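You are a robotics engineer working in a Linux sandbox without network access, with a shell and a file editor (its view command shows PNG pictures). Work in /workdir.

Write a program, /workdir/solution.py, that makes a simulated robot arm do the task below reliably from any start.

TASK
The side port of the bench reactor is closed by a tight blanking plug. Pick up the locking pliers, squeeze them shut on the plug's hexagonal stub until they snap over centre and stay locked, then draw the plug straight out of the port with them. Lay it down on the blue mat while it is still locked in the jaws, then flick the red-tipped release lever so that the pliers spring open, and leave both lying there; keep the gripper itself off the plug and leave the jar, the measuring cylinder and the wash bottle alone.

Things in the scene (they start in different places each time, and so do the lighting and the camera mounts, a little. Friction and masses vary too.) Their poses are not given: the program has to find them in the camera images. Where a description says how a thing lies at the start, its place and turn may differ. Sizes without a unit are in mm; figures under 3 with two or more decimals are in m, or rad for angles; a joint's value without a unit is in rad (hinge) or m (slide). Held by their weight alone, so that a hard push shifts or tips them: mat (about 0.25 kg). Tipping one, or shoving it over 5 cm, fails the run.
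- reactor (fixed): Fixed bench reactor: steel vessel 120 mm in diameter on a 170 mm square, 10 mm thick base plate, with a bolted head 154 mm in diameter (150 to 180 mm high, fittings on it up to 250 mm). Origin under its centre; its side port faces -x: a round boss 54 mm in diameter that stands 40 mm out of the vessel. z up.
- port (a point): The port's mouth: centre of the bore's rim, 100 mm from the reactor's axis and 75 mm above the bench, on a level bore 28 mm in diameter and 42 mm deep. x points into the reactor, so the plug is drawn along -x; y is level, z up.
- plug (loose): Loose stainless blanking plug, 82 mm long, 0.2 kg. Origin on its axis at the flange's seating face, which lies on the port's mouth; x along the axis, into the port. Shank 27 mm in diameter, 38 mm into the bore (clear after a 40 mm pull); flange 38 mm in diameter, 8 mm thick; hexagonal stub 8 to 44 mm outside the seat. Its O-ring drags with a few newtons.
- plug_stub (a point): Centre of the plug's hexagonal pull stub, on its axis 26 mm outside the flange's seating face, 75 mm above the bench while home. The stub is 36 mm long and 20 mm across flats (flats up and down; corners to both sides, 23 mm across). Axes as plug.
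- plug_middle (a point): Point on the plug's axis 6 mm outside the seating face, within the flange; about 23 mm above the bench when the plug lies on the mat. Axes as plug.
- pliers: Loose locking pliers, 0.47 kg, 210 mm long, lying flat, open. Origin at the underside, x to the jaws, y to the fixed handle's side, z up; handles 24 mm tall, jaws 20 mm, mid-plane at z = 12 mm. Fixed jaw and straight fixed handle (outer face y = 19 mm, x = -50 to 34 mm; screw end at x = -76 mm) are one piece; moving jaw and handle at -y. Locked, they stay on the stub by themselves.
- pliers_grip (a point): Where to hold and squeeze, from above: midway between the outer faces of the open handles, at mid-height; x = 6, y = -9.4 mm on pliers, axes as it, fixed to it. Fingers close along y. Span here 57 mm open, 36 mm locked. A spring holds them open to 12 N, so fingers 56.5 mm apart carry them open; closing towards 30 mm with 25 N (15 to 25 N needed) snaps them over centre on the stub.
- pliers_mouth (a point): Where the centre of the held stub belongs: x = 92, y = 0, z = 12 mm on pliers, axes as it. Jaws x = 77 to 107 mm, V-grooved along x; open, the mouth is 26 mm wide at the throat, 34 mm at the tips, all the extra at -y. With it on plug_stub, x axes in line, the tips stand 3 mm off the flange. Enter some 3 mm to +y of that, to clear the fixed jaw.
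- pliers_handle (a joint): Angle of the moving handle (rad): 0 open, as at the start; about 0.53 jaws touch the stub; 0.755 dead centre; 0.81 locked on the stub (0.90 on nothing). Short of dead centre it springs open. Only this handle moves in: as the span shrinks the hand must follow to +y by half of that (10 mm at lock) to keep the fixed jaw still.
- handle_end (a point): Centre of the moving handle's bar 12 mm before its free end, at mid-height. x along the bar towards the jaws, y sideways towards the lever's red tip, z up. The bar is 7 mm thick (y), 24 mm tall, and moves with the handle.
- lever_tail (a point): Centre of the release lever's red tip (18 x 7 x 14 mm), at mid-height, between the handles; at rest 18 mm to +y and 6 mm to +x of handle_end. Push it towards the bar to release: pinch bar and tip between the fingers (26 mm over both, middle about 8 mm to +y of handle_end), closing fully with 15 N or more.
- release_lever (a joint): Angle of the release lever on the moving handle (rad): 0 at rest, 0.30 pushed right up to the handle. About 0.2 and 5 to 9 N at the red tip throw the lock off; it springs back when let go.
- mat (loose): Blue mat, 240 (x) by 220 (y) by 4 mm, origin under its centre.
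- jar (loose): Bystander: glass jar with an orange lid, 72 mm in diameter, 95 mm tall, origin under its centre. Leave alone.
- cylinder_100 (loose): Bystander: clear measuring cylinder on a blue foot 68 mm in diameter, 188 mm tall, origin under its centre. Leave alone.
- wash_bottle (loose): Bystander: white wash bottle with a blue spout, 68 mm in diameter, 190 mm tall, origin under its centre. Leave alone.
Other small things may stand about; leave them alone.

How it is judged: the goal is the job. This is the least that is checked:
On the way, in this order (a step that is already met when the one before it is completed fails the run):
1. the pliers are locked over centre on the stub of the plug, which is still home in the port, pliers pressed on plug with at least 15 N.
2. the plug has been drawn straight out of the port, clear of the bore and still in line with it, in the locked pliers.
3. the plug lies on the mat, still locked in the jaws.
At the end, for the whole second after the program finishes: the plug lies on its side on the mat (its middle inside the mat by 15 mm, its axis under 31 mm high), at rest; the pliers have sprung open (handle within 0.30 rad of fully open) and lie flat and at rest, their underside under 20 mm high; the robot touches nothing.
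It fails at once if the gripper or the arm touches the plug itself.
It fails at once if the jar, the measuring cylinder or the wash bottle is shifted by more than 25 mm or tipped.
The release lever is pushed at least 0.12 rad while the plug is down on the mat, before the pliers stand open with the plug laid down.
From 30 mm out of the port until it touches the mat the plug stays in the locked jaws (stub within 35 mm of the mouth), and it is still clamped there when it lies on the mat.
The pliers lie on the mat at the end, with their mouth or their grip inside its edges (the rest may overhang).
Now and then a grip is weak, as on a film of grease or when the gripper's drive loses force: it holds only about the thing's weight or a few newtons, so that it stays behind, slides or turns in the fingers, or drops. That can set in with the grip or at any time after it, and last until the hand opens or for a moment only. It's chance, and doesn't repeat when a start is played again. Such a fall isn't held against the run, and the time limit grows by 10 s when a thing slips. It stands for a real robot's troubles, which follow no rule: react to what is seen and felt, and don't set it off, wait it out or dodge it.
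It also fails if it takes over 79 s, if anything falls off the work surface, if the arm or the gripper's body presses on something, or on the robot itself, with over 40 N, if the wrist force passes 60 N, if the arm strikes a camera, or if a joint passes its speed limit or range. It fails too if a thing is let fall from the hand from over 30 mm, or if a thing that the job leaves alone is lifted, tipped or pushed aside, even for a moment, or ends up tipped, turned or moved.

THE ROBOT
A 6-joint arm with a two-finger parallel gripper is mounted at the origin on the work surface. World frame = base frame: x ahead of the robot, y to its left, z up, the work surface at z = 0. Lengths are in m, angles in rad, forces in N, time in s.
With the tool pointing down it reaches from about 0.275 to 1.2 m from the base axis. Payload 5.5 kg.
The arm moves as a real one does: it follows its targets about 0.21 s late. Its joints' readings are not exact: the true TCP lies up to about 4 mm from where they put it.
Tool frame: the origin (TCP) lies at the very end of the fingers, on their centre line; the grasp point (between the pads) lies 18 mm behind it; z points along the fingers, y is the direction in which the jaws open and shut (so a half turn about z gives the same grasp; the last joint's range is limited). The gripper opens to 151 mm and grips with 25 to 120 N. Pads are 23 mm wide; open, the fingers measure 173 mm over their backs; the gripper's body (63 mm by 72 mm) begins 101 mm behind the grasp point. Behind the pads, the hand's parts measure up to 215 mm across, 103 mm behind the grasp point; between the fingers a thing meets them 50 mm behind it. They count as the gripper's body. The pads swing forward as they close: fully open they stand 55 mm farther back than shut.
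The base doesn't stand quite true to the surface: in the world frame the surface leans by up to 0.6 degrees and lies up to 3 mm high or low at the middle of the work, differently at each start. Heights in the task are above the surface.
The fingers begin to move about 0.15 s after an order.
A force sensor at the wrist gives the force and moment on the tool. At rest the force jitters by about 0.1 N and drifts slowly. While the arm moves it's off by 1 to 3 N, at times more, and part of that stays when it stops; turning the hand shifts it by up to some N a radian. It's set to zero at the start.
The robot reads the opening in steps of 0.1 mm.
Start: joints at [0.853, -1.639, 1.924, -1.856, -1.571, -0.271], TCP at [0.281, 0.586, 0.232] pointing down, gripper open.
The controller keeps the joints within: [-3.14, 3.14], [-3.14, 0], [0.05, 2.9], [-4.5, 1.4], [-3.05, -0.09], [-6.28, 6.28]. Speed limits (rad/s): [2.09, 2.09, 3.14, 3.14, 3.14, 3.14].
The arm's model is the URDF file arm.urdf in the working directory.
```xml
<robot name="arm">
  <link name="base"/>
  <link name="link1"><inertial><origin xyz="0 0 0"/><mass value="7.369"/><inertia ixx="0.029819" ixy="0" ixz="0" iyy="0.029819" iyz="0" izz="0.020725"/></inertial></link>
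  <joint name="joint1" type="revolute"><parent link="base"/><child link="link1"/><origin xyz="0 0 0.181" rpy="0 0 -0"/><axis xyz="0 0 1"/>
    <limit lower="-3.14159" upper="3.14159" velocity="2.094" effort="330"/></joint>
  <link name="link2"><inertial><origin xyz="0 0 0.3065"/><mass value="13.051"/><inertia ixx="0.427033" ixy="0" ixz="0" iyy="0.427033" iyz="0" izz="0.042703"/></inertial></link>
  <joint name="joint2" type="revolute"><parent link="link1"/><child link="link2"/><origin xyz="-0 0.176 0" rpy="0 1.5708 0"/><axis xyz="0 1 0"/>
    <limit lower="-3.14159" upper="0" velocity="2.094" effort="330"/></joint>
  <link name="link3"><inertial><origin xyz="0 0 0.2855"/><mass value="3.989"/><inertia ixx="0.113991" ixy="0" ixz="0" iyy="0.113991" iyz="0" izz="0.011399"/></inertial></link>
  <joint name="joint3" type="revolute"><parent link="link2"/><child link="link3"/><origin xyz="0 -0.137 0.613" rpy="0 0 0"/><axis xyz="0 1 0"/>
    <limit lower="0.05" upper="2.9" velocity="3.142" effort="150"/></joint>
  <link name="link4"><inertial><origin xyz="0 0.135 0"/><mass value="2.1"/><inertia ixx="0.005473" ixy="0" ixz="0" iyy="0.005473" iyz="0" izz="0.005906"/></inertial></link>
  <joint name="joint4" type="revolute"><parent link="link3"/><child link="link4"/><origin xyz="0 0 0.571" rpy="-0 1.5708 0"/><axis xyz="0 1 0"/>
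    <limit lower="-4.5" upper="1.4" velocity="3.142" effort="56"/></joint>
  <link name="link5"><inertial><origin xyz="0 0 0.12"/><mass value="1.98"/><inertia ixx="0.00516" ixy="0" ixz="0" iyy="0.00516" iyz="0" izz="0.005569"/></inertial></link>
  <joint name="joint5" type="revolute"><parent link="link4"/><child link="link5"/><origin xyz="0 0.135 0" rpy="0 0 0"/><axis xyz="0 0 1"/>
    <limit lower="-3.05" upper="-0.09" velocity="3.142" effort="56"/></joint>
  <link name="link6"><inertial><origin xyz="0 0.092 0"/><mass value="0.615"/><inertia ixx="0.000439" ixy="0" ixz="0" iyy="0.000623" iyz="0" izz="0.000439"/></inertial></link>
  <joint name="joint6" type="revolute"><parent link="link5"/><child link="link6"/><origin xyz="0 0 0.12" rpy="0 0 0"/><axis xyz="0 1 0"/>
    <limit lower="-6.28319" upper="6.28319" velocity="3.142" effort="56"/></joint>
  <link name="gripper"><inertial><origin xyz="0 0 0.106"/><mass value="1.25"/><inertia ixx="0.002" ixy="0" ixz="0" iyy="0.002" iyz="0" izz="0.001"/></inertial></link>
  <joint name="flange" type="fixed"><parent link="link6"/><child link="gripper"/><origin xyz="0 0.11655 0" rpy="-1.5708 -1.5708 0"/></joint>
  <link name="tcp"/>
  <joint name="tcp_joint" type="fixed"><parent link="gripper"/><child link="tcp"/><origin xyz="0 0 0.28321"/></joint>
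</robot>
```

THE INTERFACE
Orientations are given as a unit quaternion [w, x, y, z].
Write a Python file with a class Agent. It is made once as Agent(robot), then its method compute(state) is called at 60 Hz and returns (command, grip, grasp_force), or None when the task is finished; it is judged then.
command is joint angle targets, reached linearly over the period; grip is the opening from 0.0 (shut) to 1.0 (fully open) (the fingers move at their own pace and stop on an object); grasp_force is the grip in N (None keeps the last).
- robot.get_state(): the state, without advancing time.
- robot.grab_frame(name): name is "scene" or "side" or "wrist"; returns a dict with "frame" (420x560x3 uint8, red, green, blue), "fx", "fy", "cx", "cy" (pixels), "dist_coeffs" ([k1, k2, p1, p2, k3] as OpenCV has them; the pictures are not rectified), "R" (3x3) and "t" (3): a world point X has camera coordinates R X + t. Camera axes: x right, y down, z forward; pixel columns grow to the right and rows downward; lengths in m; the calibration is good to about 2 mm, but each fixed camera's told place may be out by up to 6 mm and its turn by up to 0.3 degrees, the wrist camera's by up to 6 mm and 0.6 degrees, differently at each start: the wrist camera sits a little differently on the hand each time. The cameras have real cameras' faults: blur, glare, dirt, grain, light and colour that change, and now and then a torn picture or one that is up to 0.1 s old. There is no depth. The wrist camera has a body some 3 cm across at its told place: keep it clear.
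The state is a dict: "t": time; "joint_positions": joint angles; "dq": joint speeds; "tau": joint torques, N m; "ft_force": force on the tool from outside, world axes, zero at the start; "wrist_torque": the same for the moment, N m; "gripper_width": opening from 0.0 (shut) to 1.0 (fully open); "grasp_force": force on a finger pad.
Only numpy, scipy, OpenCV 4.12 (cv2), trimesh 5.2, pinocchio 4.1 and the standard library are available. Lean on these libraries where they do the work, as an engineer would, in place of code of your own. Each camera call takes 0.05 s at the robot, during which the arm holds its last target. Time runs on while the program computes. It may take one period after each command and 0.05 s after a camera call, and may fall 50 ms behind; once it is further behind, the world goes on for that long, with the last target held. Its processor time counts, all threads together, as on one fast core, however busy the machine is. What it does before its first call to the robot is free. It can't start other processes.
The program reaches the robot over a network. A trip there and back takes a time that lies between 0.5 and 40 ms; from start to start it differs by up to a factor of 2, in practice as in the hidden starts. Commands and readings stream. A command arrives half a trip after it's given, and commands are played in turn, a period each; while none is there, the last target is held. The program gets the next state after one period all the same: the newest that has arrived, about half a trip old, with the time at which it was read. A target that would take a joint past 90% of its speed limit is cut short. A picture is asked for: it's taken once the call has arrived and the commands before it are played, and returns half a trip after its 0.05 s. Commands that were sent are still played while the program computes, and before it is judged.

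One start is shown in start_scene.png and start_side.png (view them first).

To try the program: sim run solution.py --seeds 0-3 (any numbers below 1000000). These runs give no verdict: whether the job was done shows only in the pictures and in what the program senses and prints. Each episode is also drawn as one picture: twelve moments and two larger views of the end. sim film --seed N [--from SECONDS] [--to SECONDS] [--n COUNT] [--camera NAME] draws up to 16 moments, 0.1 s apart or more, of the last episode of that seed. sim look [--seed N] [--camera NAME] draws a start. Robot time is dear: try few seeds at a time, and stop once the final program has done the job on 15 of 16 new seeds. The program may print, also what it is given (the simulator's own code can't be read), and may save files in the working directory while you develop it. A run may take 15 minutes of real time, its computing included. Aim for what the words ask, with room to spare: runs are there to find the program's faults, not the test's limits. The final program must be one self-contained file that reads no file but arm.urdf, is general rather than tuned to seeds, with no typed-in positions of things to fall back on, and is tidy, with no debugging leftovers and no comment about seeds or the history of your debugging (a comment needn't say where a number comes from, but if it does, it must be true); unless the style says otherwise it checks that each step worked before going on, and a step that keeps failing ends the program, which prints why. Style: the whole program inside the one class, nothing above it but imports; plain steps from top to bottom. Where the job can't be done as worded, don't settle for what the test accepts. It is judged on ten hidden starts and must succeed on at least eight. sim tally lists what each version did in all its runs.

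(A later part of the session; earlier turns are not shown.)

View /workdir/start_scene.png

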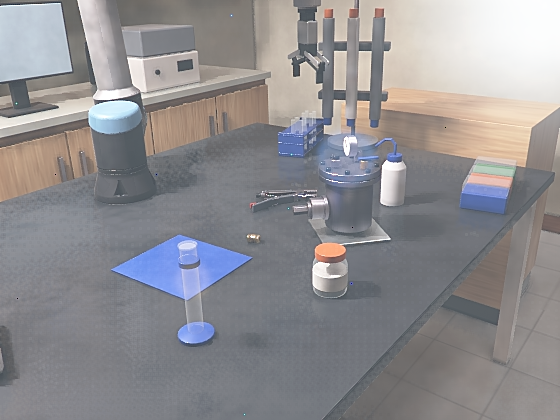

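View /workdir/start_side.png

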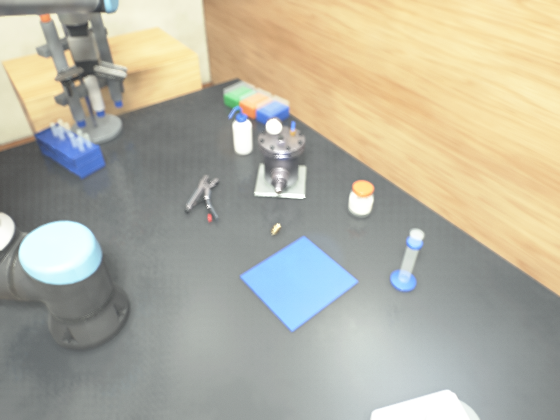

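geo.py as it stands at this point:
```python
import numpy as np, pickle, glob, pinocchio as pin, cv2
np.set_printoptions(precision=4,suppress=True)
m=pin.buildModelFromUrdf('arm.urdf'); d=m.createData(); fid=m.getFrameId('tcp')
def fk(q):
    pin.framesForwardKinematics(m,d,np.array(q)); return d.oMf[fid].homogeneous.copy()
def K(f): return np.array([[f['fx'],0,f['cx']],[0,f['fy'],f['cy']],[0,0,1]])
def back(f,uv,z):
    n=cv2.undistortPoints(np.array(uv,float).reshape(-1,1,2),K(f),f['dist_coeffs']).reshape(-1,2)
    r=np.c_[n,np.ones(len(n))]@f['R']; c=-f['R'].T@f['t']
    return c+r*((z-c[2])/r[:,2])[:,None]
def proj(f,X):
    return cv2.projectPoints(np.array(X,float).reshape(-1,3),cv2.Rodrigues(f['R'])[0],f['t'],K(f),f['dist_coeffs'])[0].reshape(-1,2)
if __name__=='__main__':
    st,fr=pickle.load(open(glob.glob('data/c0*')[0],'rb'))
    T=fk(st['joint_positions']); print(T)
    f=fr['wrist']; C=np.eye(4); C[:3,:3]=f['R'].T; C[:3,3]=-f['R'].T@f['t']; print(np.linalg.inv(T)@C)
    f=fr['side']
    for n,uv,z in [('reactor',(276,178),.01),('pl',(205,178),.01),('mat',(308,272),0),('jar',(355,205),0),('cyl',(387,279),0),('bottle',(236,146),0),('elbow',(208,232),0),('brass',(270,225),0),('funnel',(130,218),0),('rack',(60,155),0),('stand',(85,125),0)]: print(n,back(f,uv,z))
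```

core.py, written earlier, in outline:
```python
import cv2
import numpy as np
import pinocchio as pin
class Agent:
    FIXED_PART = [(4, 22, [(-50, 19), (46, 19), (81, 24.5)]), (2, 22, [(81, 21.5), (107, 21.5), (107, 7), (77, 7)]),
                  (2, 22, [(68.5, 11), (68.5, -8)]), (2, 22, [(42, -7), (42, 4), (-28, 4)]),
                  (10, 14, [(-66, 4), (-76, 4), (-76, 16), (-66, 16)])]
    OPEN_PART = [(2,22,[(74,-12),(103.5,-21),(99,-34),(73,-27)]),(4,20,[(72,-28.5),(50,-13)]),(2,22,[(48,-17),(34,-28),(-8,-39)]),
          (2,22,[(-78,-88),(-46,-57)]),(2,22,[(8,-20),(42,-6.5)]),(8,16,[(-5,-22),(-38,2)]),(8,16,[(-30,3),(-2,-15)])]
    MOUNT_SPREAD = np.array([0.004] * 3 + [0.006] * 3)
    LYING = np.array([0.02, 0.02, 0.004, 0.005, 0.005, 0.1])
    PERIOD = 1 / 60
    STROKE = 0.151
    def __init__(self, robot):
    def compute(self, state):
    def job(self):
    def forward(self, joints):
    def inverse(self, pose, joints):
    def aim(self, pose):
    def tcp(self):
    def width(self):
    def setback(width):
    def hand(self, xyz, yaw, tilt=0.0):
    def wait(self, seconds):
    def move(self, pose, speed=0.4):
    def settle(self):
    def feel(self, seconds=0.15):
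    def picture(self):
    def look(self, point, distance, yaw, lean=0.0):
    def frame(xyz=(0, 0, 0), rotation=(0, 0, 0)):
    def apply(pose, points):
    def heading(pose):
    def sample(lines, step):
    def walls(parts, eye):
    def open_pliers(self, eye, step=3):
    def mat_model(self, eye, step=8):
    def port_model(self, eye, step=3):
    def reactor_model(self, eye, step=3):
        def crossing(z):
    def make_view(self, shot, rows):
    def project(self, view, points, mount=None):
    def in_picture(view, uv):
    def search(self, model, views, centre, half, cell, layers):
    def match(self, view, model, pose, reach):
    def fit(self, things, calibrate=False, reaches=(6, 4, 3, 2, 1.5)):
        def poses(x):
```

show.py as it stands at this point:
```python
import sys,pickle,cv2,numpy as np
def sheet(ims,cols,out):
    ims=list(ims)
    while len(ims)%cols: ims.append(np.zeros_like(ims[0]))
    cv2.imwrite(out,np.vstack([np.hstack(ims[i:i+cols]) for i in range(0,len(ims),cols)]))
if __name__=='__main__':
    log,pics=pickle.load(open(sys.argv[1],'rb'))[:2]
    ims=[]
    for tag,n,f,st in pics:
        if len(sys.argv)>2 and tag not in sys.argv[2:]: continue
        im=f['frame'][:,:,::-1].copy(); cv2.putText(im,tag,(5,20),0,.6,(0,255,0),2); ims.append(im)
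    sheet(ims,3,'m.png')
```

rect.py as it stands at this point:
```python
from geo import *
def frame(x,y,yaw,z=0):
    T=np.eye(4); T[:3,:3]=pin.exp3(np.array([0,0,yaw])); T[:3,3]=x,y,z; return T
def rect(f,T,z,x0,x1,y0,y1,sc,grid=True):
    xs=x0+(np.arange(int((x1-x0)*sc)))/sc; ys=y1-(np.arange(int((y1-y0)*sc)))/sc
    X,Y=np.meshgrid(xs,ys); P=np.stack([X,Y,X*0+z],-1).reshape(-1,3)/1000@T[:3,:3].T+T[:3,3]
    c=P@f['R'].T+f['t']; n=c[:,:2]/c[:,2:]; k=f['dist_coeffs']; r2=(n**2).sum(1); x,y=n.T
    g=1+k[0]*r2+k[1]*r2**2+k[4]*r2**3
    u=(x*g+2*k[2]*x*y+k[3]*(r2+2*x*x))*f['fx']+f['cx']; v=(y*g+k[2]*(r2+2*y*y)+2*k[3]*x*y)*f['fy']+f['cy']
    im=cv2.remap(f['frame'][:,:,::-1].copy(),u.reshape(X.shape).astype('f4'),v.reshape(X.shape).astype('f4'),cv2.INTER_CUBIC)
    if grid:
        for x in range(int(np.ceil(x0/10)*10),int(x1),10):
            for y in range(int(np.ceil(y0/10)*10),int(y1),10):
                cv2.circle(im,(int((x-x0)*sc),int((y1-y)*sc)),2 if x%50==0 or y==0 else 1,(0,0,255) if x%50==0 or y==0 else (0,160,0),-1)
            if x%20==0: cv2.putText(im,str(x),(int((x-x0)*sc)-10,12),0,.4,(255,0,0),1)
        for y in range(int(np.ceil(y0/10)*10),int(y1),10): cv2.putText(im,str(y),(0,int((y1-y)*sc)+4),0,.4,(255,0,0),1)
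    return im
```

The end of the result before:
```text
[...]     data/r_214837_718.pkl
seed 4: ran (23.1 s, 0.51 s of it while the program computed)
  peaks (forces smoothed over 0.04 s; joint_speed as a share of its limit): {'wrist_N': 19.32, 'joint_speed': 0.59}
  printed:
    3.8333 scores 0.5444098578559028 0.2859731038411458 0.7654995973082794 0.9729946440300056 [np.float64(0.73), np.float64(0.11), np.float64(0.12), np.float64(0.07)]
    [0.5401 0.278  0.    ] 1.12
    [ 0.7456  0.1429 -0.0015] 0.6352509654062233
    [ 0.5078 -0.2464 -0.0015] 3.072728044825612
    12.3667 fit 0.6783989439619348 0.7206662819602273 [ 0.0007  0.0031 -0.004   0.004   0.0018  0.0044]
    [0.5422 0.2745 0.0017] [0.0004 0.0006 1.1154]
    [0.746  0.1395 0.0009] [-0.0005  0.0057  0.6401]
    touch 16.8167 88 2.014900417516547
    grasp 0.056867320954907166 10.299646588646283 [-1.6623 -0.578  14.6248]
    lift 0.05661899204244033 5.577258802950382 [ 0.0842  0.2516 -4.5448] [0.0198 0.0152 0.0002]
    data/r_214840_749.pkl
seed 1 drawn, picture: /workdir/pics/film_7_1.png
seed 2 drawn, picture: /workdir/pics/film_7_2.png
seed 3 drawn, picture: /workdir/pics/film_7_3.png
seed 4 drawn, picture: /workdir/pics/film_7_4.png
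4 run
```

```bash
cd /workdir; cat > ld.py <<'E'
import pickle,glob,numpy as np,cv2,sys,pinocchio as pin
np.set_printoptions(precision=2,suppress=True,linewidth=170); cv2.setNumThreads(1)
from geo import fk
np.set_printoptions(precision=2,suppress=True,linewidth=170)
import core
from show import sheet
def agent():
    a=core.Agent.__new__(core.Agent); a.mount_error=np.zeros(6); return a
def load(k): return pickle.load(open(glob.glob(f'data/r_*{k}*')[0],'rb'))
def trace(k,t0,t1,step=3):
    log=load(k)[0]
    for s,q,g in [l for l in log if t0<=l[0]['t']<=t1][::step]:
        T=fk(s['joint_positions']); C=fk(q); R=T[:3,:3]@np.diag([1,-1,-1])
        print(f"{s['t']:.2f}",R.T@T[:3,3]*1000,R.T@(C-T)[:3,3]*1000,f"g{g*1000:.1f} w{s['gripper_width']*151:.1f} gf{s['grasp_force']:.1f}",R.T@s['ft_force'],R.T@s['wrist_torque'])
def draw(a,v,items,sc=2):
    im=cv2.resize(v['frame'][:,:,::-1],None,fx=sc,fy=sc,interpolation=cv2.INTER_CUBIC)
    for model,T in items:
        P,D=model(a.apply(np.linalg.inv(T),v['told'][:3,3]))
        for u in a.project(v,a.apply(T,P)): cv2.circle(im,tuple(np.rint(((u+.5)*sc-.5)*8).astype(int)),8,(0,0,255),-1,cv2.LINE_AA,3)
    return im
E
python3 -c "
from ld import *
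trace('852',16.4,20.2,4)
ims=[]
for k in ('852','778','718','749'):
    log,pics,notes=load(k)
    for i in (4,6,9,-1): ims.append(pics[i][2]['frame'][:,:,::-1])
sheet(ims,4,'m.png')
"
```

View /workdir/m.png

```text
16.40 [ 378.21 -430.45   -7.01] [-0.   -0.   -1.04] g80.0 w80.0 gf0.0 [0.13 0.1  0.12] [-0. -0.  0.]
16.47 [ 378.2  -430.44   -7.28] [ 0.01 -0.01 -1.02] g80.0 w80.0 gf0.0 [ 0.15  0.12 -0.12] [-0. -0.  0.]
16.53 [ 378.2  -430.45   -7.55] [ 0.   -0.   -1.03] g80.0 w80.0 gf0.0 [0.22 0.29 0.  ] [-0.01  0.    0.01]
16.60 [ 378.2  -430.47   -7.82] [-0.    0.02 -1.06] g80.0 w80.0 gf0.0 [0.19 0.15 0.04] [ 0.   -0.    0.01]
16.67 [ 378.2  -430.45   -8.07] [-0.   -0.   -1.04] g80.0 w80.0 gf0.0 [0.09 0.14 0.26] [-0.   -0.01  0.  ]
16.73 [ 378.19 -430.46   -8.34] [-0.   -0.   -1.04] g80.0 w80.0 gf0.0 [0.34 0.22 0.31] [ 0. -0. -0.]
16.80 [ 378.2  -430.45   -8.61] [-0.    0.   -1.05] g80.0 w80.0 gf0.0 [0.12 0.13 0.16] [-0.01 -0.01 -0.  ]
16.87 [ 378.2  -430.46   -8.88] [-0.01 -0.   -1.05] g80.0 w80.0 gf0.0 [0.26 0.05 0.04] [-0.   -0.01  0.  ]
16.93 [ 378.19 -430.47   -9.14] [-0.    0.01 -1.04] g80.0 w80.0 gf0.0 [ 0.25 -0.02  0.32] [-0.01  0.    0.  ]
17.00 [ 378.2  -430.47   -9.39] [-0.    0.01 -0.6 ] g80.0 w80.0 gf3.4 [-1.32  2.09  7.33] [1.08 0.59 0.07]
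17.07 [ 378.19 -430.57   -9.5 ] [-0.02  0.09  3.9 ] g80.0 w80.1 gf8.5 [-3.95  6.23 17.25] [3.08 1.57 0.18]
17.13 [ 378.19 -430.65   -9.52] [-0.04  0.15  8.31] g80.0 w80.1 gf8.9 [-4.23  7.04 18.04] [3.45 1.73 0.2 ]
17.20 [ 378.16 -430.4    -8.79] [ 0.04 -0.06  8.09] g80.0 w80.0 gf0.0 [ 0.56  0.36 -1.19] [0.02 0.01 0.01]
17.27 [ 378.14 -430.33   -6.63] [ 0.06 -0.12  6.02] g80.0 w80.0 gf0.0 [-0.57 -0.04 -0.61] [ 0.  0. -0.]
17.33 [ 378.22 -430.47   -4.44] [-0.01  0.03  3.66] g80.0 w80.0 gf0.0 [-0.33 -0.19 -0.81] [-0.01 -0.   -0.01]
17.40 [ 378.25 -430.55   -2.93] [-0.05  0.1   2.05] g80.0 w80.0 gf0.0 [-0.15 -0.37 -0.33] [-0.01 -0.01 -0.01]
17.47 [ 378.22 -430.53   -1.98] [-0.03  0.07  1.12] g80.0 w80.0 gf0.0 [ 0.4  -0.45  0.13] [-0.01 -0.    0.  ]
17.53 [ 378.23 -430.52   -1.45] [-0.03  0.07  0.6 ] g80.0 w80.0 gf0.0 [ 0.51 -0.34 -0.05] [0.01 0.   0.  ]
17.60 [ 378.23 -430.51   -1.18] [-0.04  0.06  0.31] g80.0 w80.0 gf0.0 [ 0.35 -0.16  0.09] [-0.02  0.   -0.  ]
17.67 [ 378.21 -430.46   -0.97] [-0.    0.02  0.17] g65.7 w80.0 gf0.0 [ 0.31 -0.04 -0.08] [-0.01 -0.   -0.  ]
17.73 [ 378.2  -430.46   -0.87] [0.   0.01 0.08] g64.4 w80.0 gf0.0 [ 0.51 -0.12 -0.12] [-0.01  0.01  0.01]
17.80 [ 378.2  -430.46   -0.84] [-0.01  0.01  0.05] g63.1 w80.0 gf0.0 [ 0.47  0.02 -0.16] [-0. -0. -0.]
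17.87 [ 378.2  -430.46   -0.8 ] [-0.    0.01  0.02] g61.7 w77.4 gf0.0 [ 0.58 -0.24 -0.17] [-0.01  0.   -0.  ]
17.93 [ 378.2  -430.46   -0.79] [-0.01  0.    0.  ] g60.4 w67.0 gf0.0 [ 0.67 -0.05 -0.27] [-0.01 -0.01 -0.01]
18.00 [ 378.2  -430.46   -0.79] [-0.    0.01  0.  ] g59.1 w63.3 gf0.0 [ 0.55 -0.06 -0.02] [ 0. -0.  0.]
18.07 [ 378.2  -430.46   -0.78] [ 0.01  0.02 -0.  ] g57.8 w62.0 gf0.4 [ 0.52 -0.64  0.57] [-0.31  0.09  0.01]
18.13 [ 378.24 -430.83   -0.89] [-0.02  0.4  -0.2 ] g56.5 w60.7 gf1.5 [-0.42 -3.6   1.67] [-1.36  0.39  0.  ]
18.20 [ 378.3  -431.1    -0.96] [-0.07  0.68 -0.37] g56.5 w59.5 gf1.9 [-0.87 -4.84  3.16] [-1.75  0.47  0.01]
18.27 [ 378.34 -431.14   -0.83] [-0.11  0.72 -0.54] g56.5 w58.5 gf12.9 [-3.36  2.92 17.03] [1.46 1.44 0.04]
18.33 [ 378.4  -431.23   -0.74] [-0.2   0.78 -0.75] g56.5 w57.5 gf21.3 [-3.78  4.44 21.12] [2.14 1.61 0.03]
18.40 [ 378.46 -431.3    -0.77] [-0.27  0.84 -0.83] g56.5 w57.1 gf17.7 [-2.83  3.02 17.23] [1.51 1.19 0.04]
18.47 [ 378.48 -431.29   -0.79] [-0.28  0.83 -0.83] g56.5 w57.0 gf14.8 [-2.74  3.22 17.28] [1.49 1.12 0.05]
18.53 [ 378.49 -431.29   -0.8 ] [-0.29  0.84 -0.83] g56.5 w57.0 gf13.4 [-2.57  3.24 17.24] [1.49 1.08 0.05]
18.60 [ 378.48 -431.3    -0.8 ] [-0.3   0.84 -0.83] g56.5 w57.0 gf12.8 [-2.55  3.34 17.07] [1.5  1.08 0.06]
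18.67 [ 378.49 -431.31   -0.81] [-0.3   0.84 -0.83] g56.5 w56.9 gf12.5 [-2.61  3.24 17.08] [1.49 1.07 0.05]
18.73 [ 378.49 -431.31   -0.79] [-0.31  0.84 -0.84] g56.5 w56.9 gf12.4 [-2.68  3.19 17.1 ] [1.51 1.08 0.05]
18.80 [ 378.49 -431.3    -0.81] [-0.29  0.84 -0.83] g56.5 w56.9 gf12.4 [-2.63  3.27 17.09] [1.52 1.07 0.05]
18.87 [ 378.48 -431.3    -0.8 ] [-0.29  0.84 -0.83] g56.5 w56.9 gf12.4 [-2.64  3.19 17.18] [1.52 1.08 0.06]
18.93 [ 378.49 -431.3    -0.79] [-0.3   0.84 -0.84] g56.5 w56.9 gf12.4 [-2.59  3.31 17.23] [1.51 1.08 0.05]
19.00 [ 378.49 -431.28   -0.81] [-0.31  0.81 -0.82] g56.5 w56.9 gf12.4 [-2.58  3.25 17.09] [1.52 1.08 0.06]
19.07 [ 378.48 -431.29   -0.8 ] [-0.3   0.83 -0.83] g56.5 w56.9 gf12.4 [-2.6   3.23 17.16] [1.52 1.08 0.05]
19.13 [ 378.48 -431.29   -0.79] [-0.29  0.82 -0.82] g56.5 w56.9 gf12.4 [-2.55  3.2  17.14] [1.51 1.08 0.05]
19.20 [ 378.48 -431.28   -0.79] [-0.29  0.82 -0.82] g56.5 w56.9 gf12.4 [-2.61  3.28 17.16] [1.51 1.08 0.05]
19.27 [ 378.49 -431.29   -0.8 ] [-0.31  0.82 -0.82] g56.5 w56.9 gf12.4 [-2.73  3.28 17.1 ] [1.52 1.08 0.06]
19.33 [ 378.48 -431.31   -0.8 ] [-0.3   0.84 -0.84] g56.5 w56.9 gf12.4 [-2.64  3.31 17.17] [1.51 1.08 0.06]
19.40 [ 378.49 -431.28   -0.8 ] [-0.3   0.83 -0.82] g56.5 w56.9 gf12.4 [-2.57  3.19 17.09] [1.51 1.07 0.05]
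19.47 [ 378.48 -431.29   -0.79] [-0.3   0.83 -0.83] g56.5 w56.9 gf12.4 [-2.69  3.25 17.15] [1.51 1.08 0.05]
19.53 [ 378.49 -431.29   -0.81] [-0.31  0.83 -0.84] g56.5 w56.9 gf12.4 [-2.6   3.15 17.16] [1.51 1.08 0.05]
19.60 [ 378.49 -431.29   -0.81] [-0.3   0.83 -0.83] g56.5 w56.9 gf12.4 [-2.6   3.23 17.2 ] [1.51 1.08 0.05]
19.76 [ 378.48 -431.28   -0.79] [-0.29  0.82 -0.72] g56.5 w56.9 gf12.4 [-2.59  3.23 17.1 ] [1.51 1.08 0.06]
19.82 [ 378.47 -431.31   -0.8 ] [-0.31  0.83  1.25] g56.5 w56.9 gf12.4 [-2.66  3.25 17.13] [1.51 1.08 0.05]
19.89 [ 378.49 -431.28   -0.78] [-0.29  0.81  7.09] g56.5 w56.9 gf12.2 [-2.05  2.56 15.05] [1.17 0.91 0.04]
19.96 [ 378.43 -431.14   -0.39] [-0.23  0.67 16.61] g56.5 w56.7 gf10.0 [ 0.66 -2.29 -1.35] [-0.81 -0.13  0.07]
20.02 [ 378.06 -430.16    1.73] [ 0.13 -0.27 27.75] g56.5 w56.7 gf7.7 [-0.02  0.65 -6.74] [ 0.14  0.03 -0.  ]
20.09 [ 377.88 -429.73    6.09] [ 0.3  -0.65 36.41] g56.5 w56.6 gf6.7 [ 0.45  0.85 -6.95] [ 0.06  0.01 -0.  ]
20.16 [ 377.89 -429.75   13.04] [ 0.29 -0.61 40.09] g56.5 w56.6 gf6.3 [ 0.73  0.82 -4.86] [ 0.03  0.   -0.01]
```

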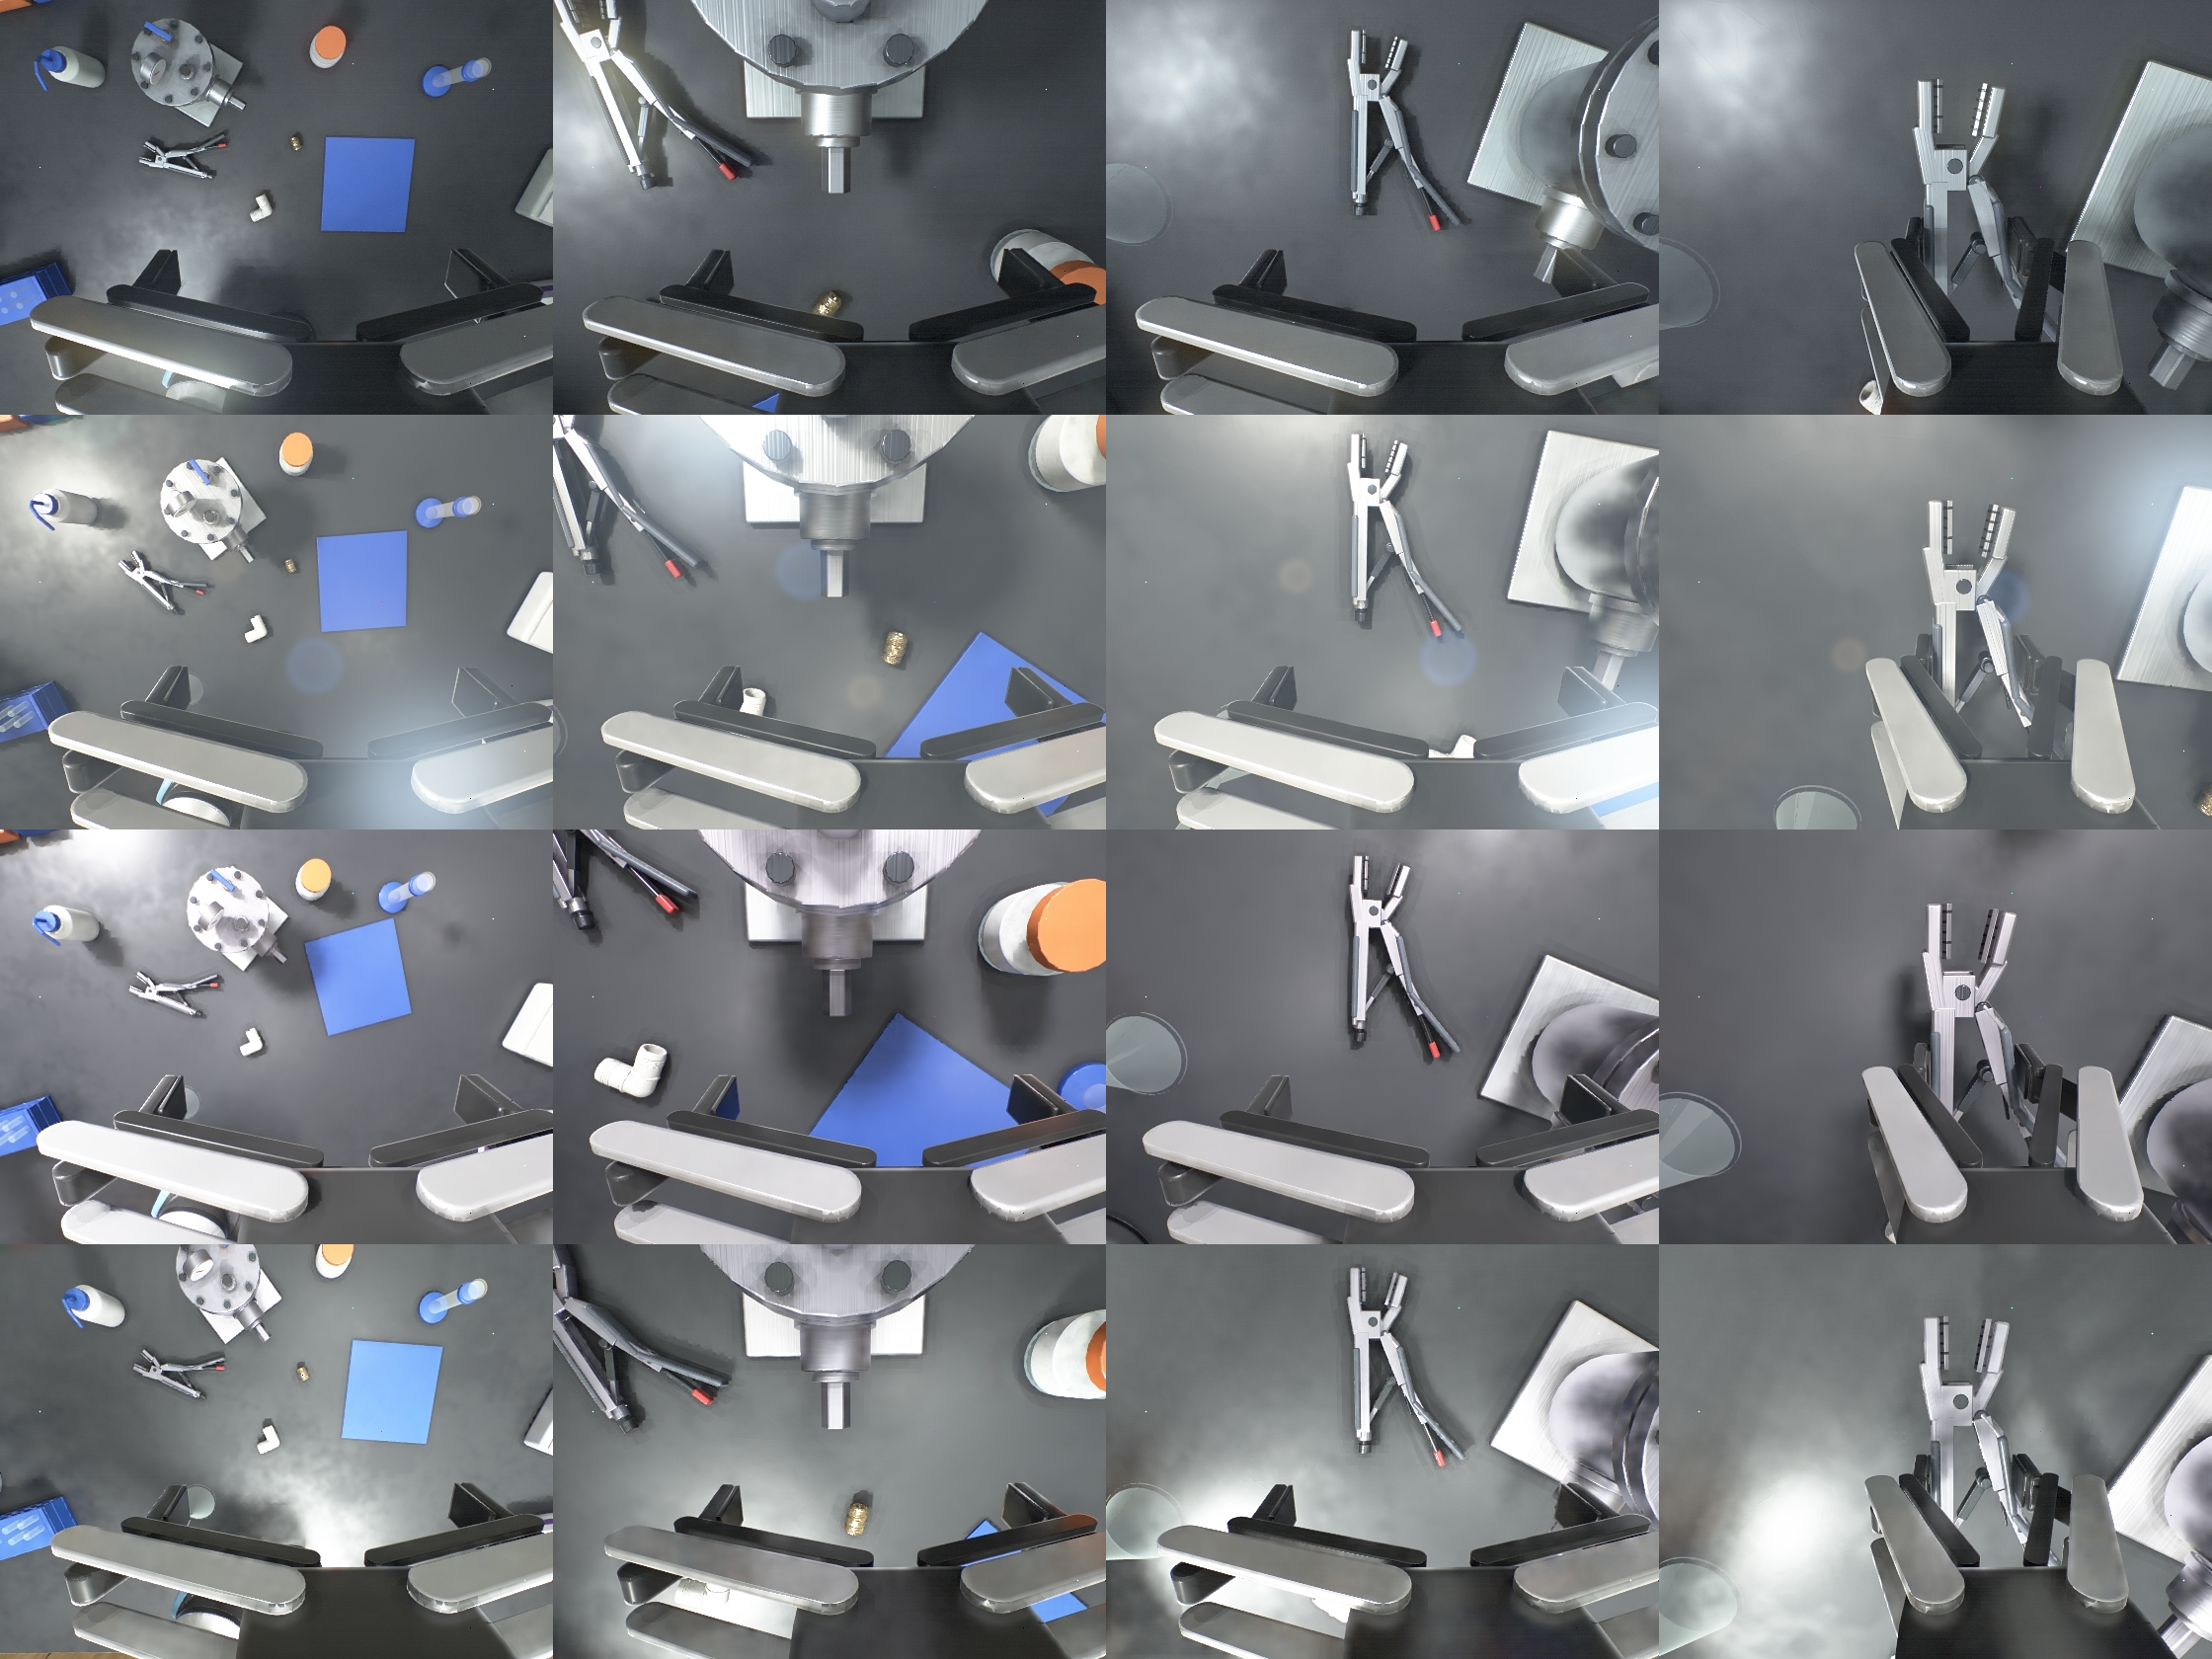

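```bash
cd /workdir; cat > t3.py <<'E'
from ld import *; from rect import rect
acc=[];acc2=[]
for k in ('852','778','718','749'):
    log,pics,notes=load(k); a=agent(); P,R,a.mount_error=[n for n in notes if n[1]=='fine'][0][2]
    def fix(f):
        v=a.make_view(f,210); C=v['told']@a.frame(a.mount_error[:3],a.mount_error[3:]); return dict(f,R=C[:3,:3].T,t=-C[:3,:3].T@C[:3,3]),C
    f,C=fix(pics[9][2]); print('eye',a.apply(np.linalg.inv(P),C[:3,3])*1000)
    acc.append(rect(f,P,22,-100,120,-105,35,7,False))
    fixed=lambda eye,step=3:a.sample(a.walls(a.FIXED_PART,eye),step)
    for i in (10,11,12,13,14):
        v=a.make_view(pics[i][2],210); T=fk(pics[i][3]['joint_positions'])
        P0=P if i<13 else T@X
        (Q,q),=a.fit([(fixed,P0,a.LYING,[v])])
        X=np.linalg.inv(T)@Q; H=np.diag([1,-1,-1,1.])@X
        print(k,i,H[:3,3]*1000,pin.log3(H[:3,:3])*57.3,round(q,2),'mouth',a.apply(H,[.092,0,.012])*1000)
        if i in(11,14): acc2.append(rect(fix(pics[i][2])[0],Q,22,0,120,-50,35,4.5,True))
im=np.mean(acc,0).astype('u1'); im=cv2.normalize(im,None,0,255,cv2.NORM_MINMAX)
x0,y1,sc=-100,35,7
for x in range(-100,120,10):
    cv2.putText(im,str(x),((x-x0)*sc-10,12),0,.4,(0,255,255),1)
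    for y in range(-100,35,10): cv2.circle(im,((x-x0)*sc,(y1-y)*sc),1,(0,255,0),-1)
for y in range(-100,35,10): cv2.putText(im,str(y),(0,(y1-y)*sc+4),0,.4,(0,255,255),1)
Pm,_=a.open_pliers(np.array([.01,-.015,.37]),2); e=np.array([.01,-.015,.37]); Pm=Pm+(e-Pm)*((.022-Pm[:,2:])/(e[2]-Pm[:,2:]))
for p in Pm*1000: cv2.circle(im,(int((p[0]-x0)*sc),int((y1-p[1])*sc)),1,(0,0,255),-1)
cv2.imwrite('m.png',im); sheet(acc2,4,'m0.png')
E
python3 t3.py
```

View /workdir/m.png

View /workdir/m0.png

```text
eye [ 14.58 -13.51 372.  ]
852 10 [ -9.48  10.14 -41.08] [ 0.05  0.1  -1.13] 0.63 mouth [ 82.52   8.31 -29.24]
852 11 [-9.32  9.16  0.96] [ 0.05  0.1  -0.22] 0.65 mouth [82.7  8.8 12.8]
852 12 [-9.19  9.56 -3.62] [0.14 0.13 0.06] 0.69 mouth [82.84  9.63  8.17]
852 13 [-9.56  9.82 -5.31] [ 0.14  0.15 -0.38] 0.72 mouth [82.47  9.18  6.45]
852 14 [-9.65  9.85 -6.02] [ 0.14  0.16 -0.4 ] 0.73 mouth [82.38  9.18  5.73]
eye [  6.71 -15.89 373.31]
778 10 [ -9.14  10.01 -40.96] [ 0.07  0.08 -1.12] 0.61 mouth [ 82.86   8.2  -29.09]
778 11 [-8.42  6.44  3.5 ] [0.07 0.07 1.65] 0.53 mouth [83.55  9.07 15.39]
778 12 [-8.92  8.39  0.09] [0.12 0.15 0.83] 0.4 mouth [83.1   9.7  11.85]
778 13 [-9.19  9.41 -0.85] [ 0.11  0.16 -0.19] 0.52 mouth [82.84  9.07 10.89]
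778 14 [-9.38  9.6  -1.64] [ 0.11  0.17 -0.29] 0.51 mouth [82.65  9.11 10.08]
eye [ 13.3  -12.16 375.75]
718 10 [ -7.55  10.03 -41.05] [ 0.05  0.07 -1.8 ] 0.74 mouth [ 84.42   7.13 -29.16]
718 11 [-7.71  9.8   3.01] [ 0.05  0.06 -1.78] 0.61 mouth [84.26  6.93 14.91]
718 12 [-7.55  9.68  0.59] [ 0.11  0.1  -1.37] 0.64 mouth [84.44  7.46 12.44]
718 13 [-7.45  9.37 -0.19] [ 0.11  0.1  -1.23] 0.61 mouth [84.55  7.38 11.64]
718 14 [-8.58  9.29 -1.69] [ 0.11  0.11 -1.16] 0.6 mouth [83.42  7.41 10.12]
eye [ 10.07 -12.06 374.98]
749 10 [ -6.28   9.18 -40.11] [ 0.03  0.03 -0.11] 0.65 mouth [ 85.73   9.   -28.15]
749 11 [-6.9   9.25  2.91] [ 0.03  0.03 -0.21] 0.7 mouth [85.11  8.91 14.87]
749 12 [-6.99  9.8  -2.22] [0.12 0.1  0.35] 0.69 mouth [85.03 10.34  9.63]
749 13 [-7.12  9.53 -3.84] [0.12 0.11 0.45] 0.75 mouth [84.9  10.23  7.98]
749 14 [-7.22  9.51 -4.59] [0.12 0.12 0.45] 0.77 mouth [84.81 10.2   7.22]
```

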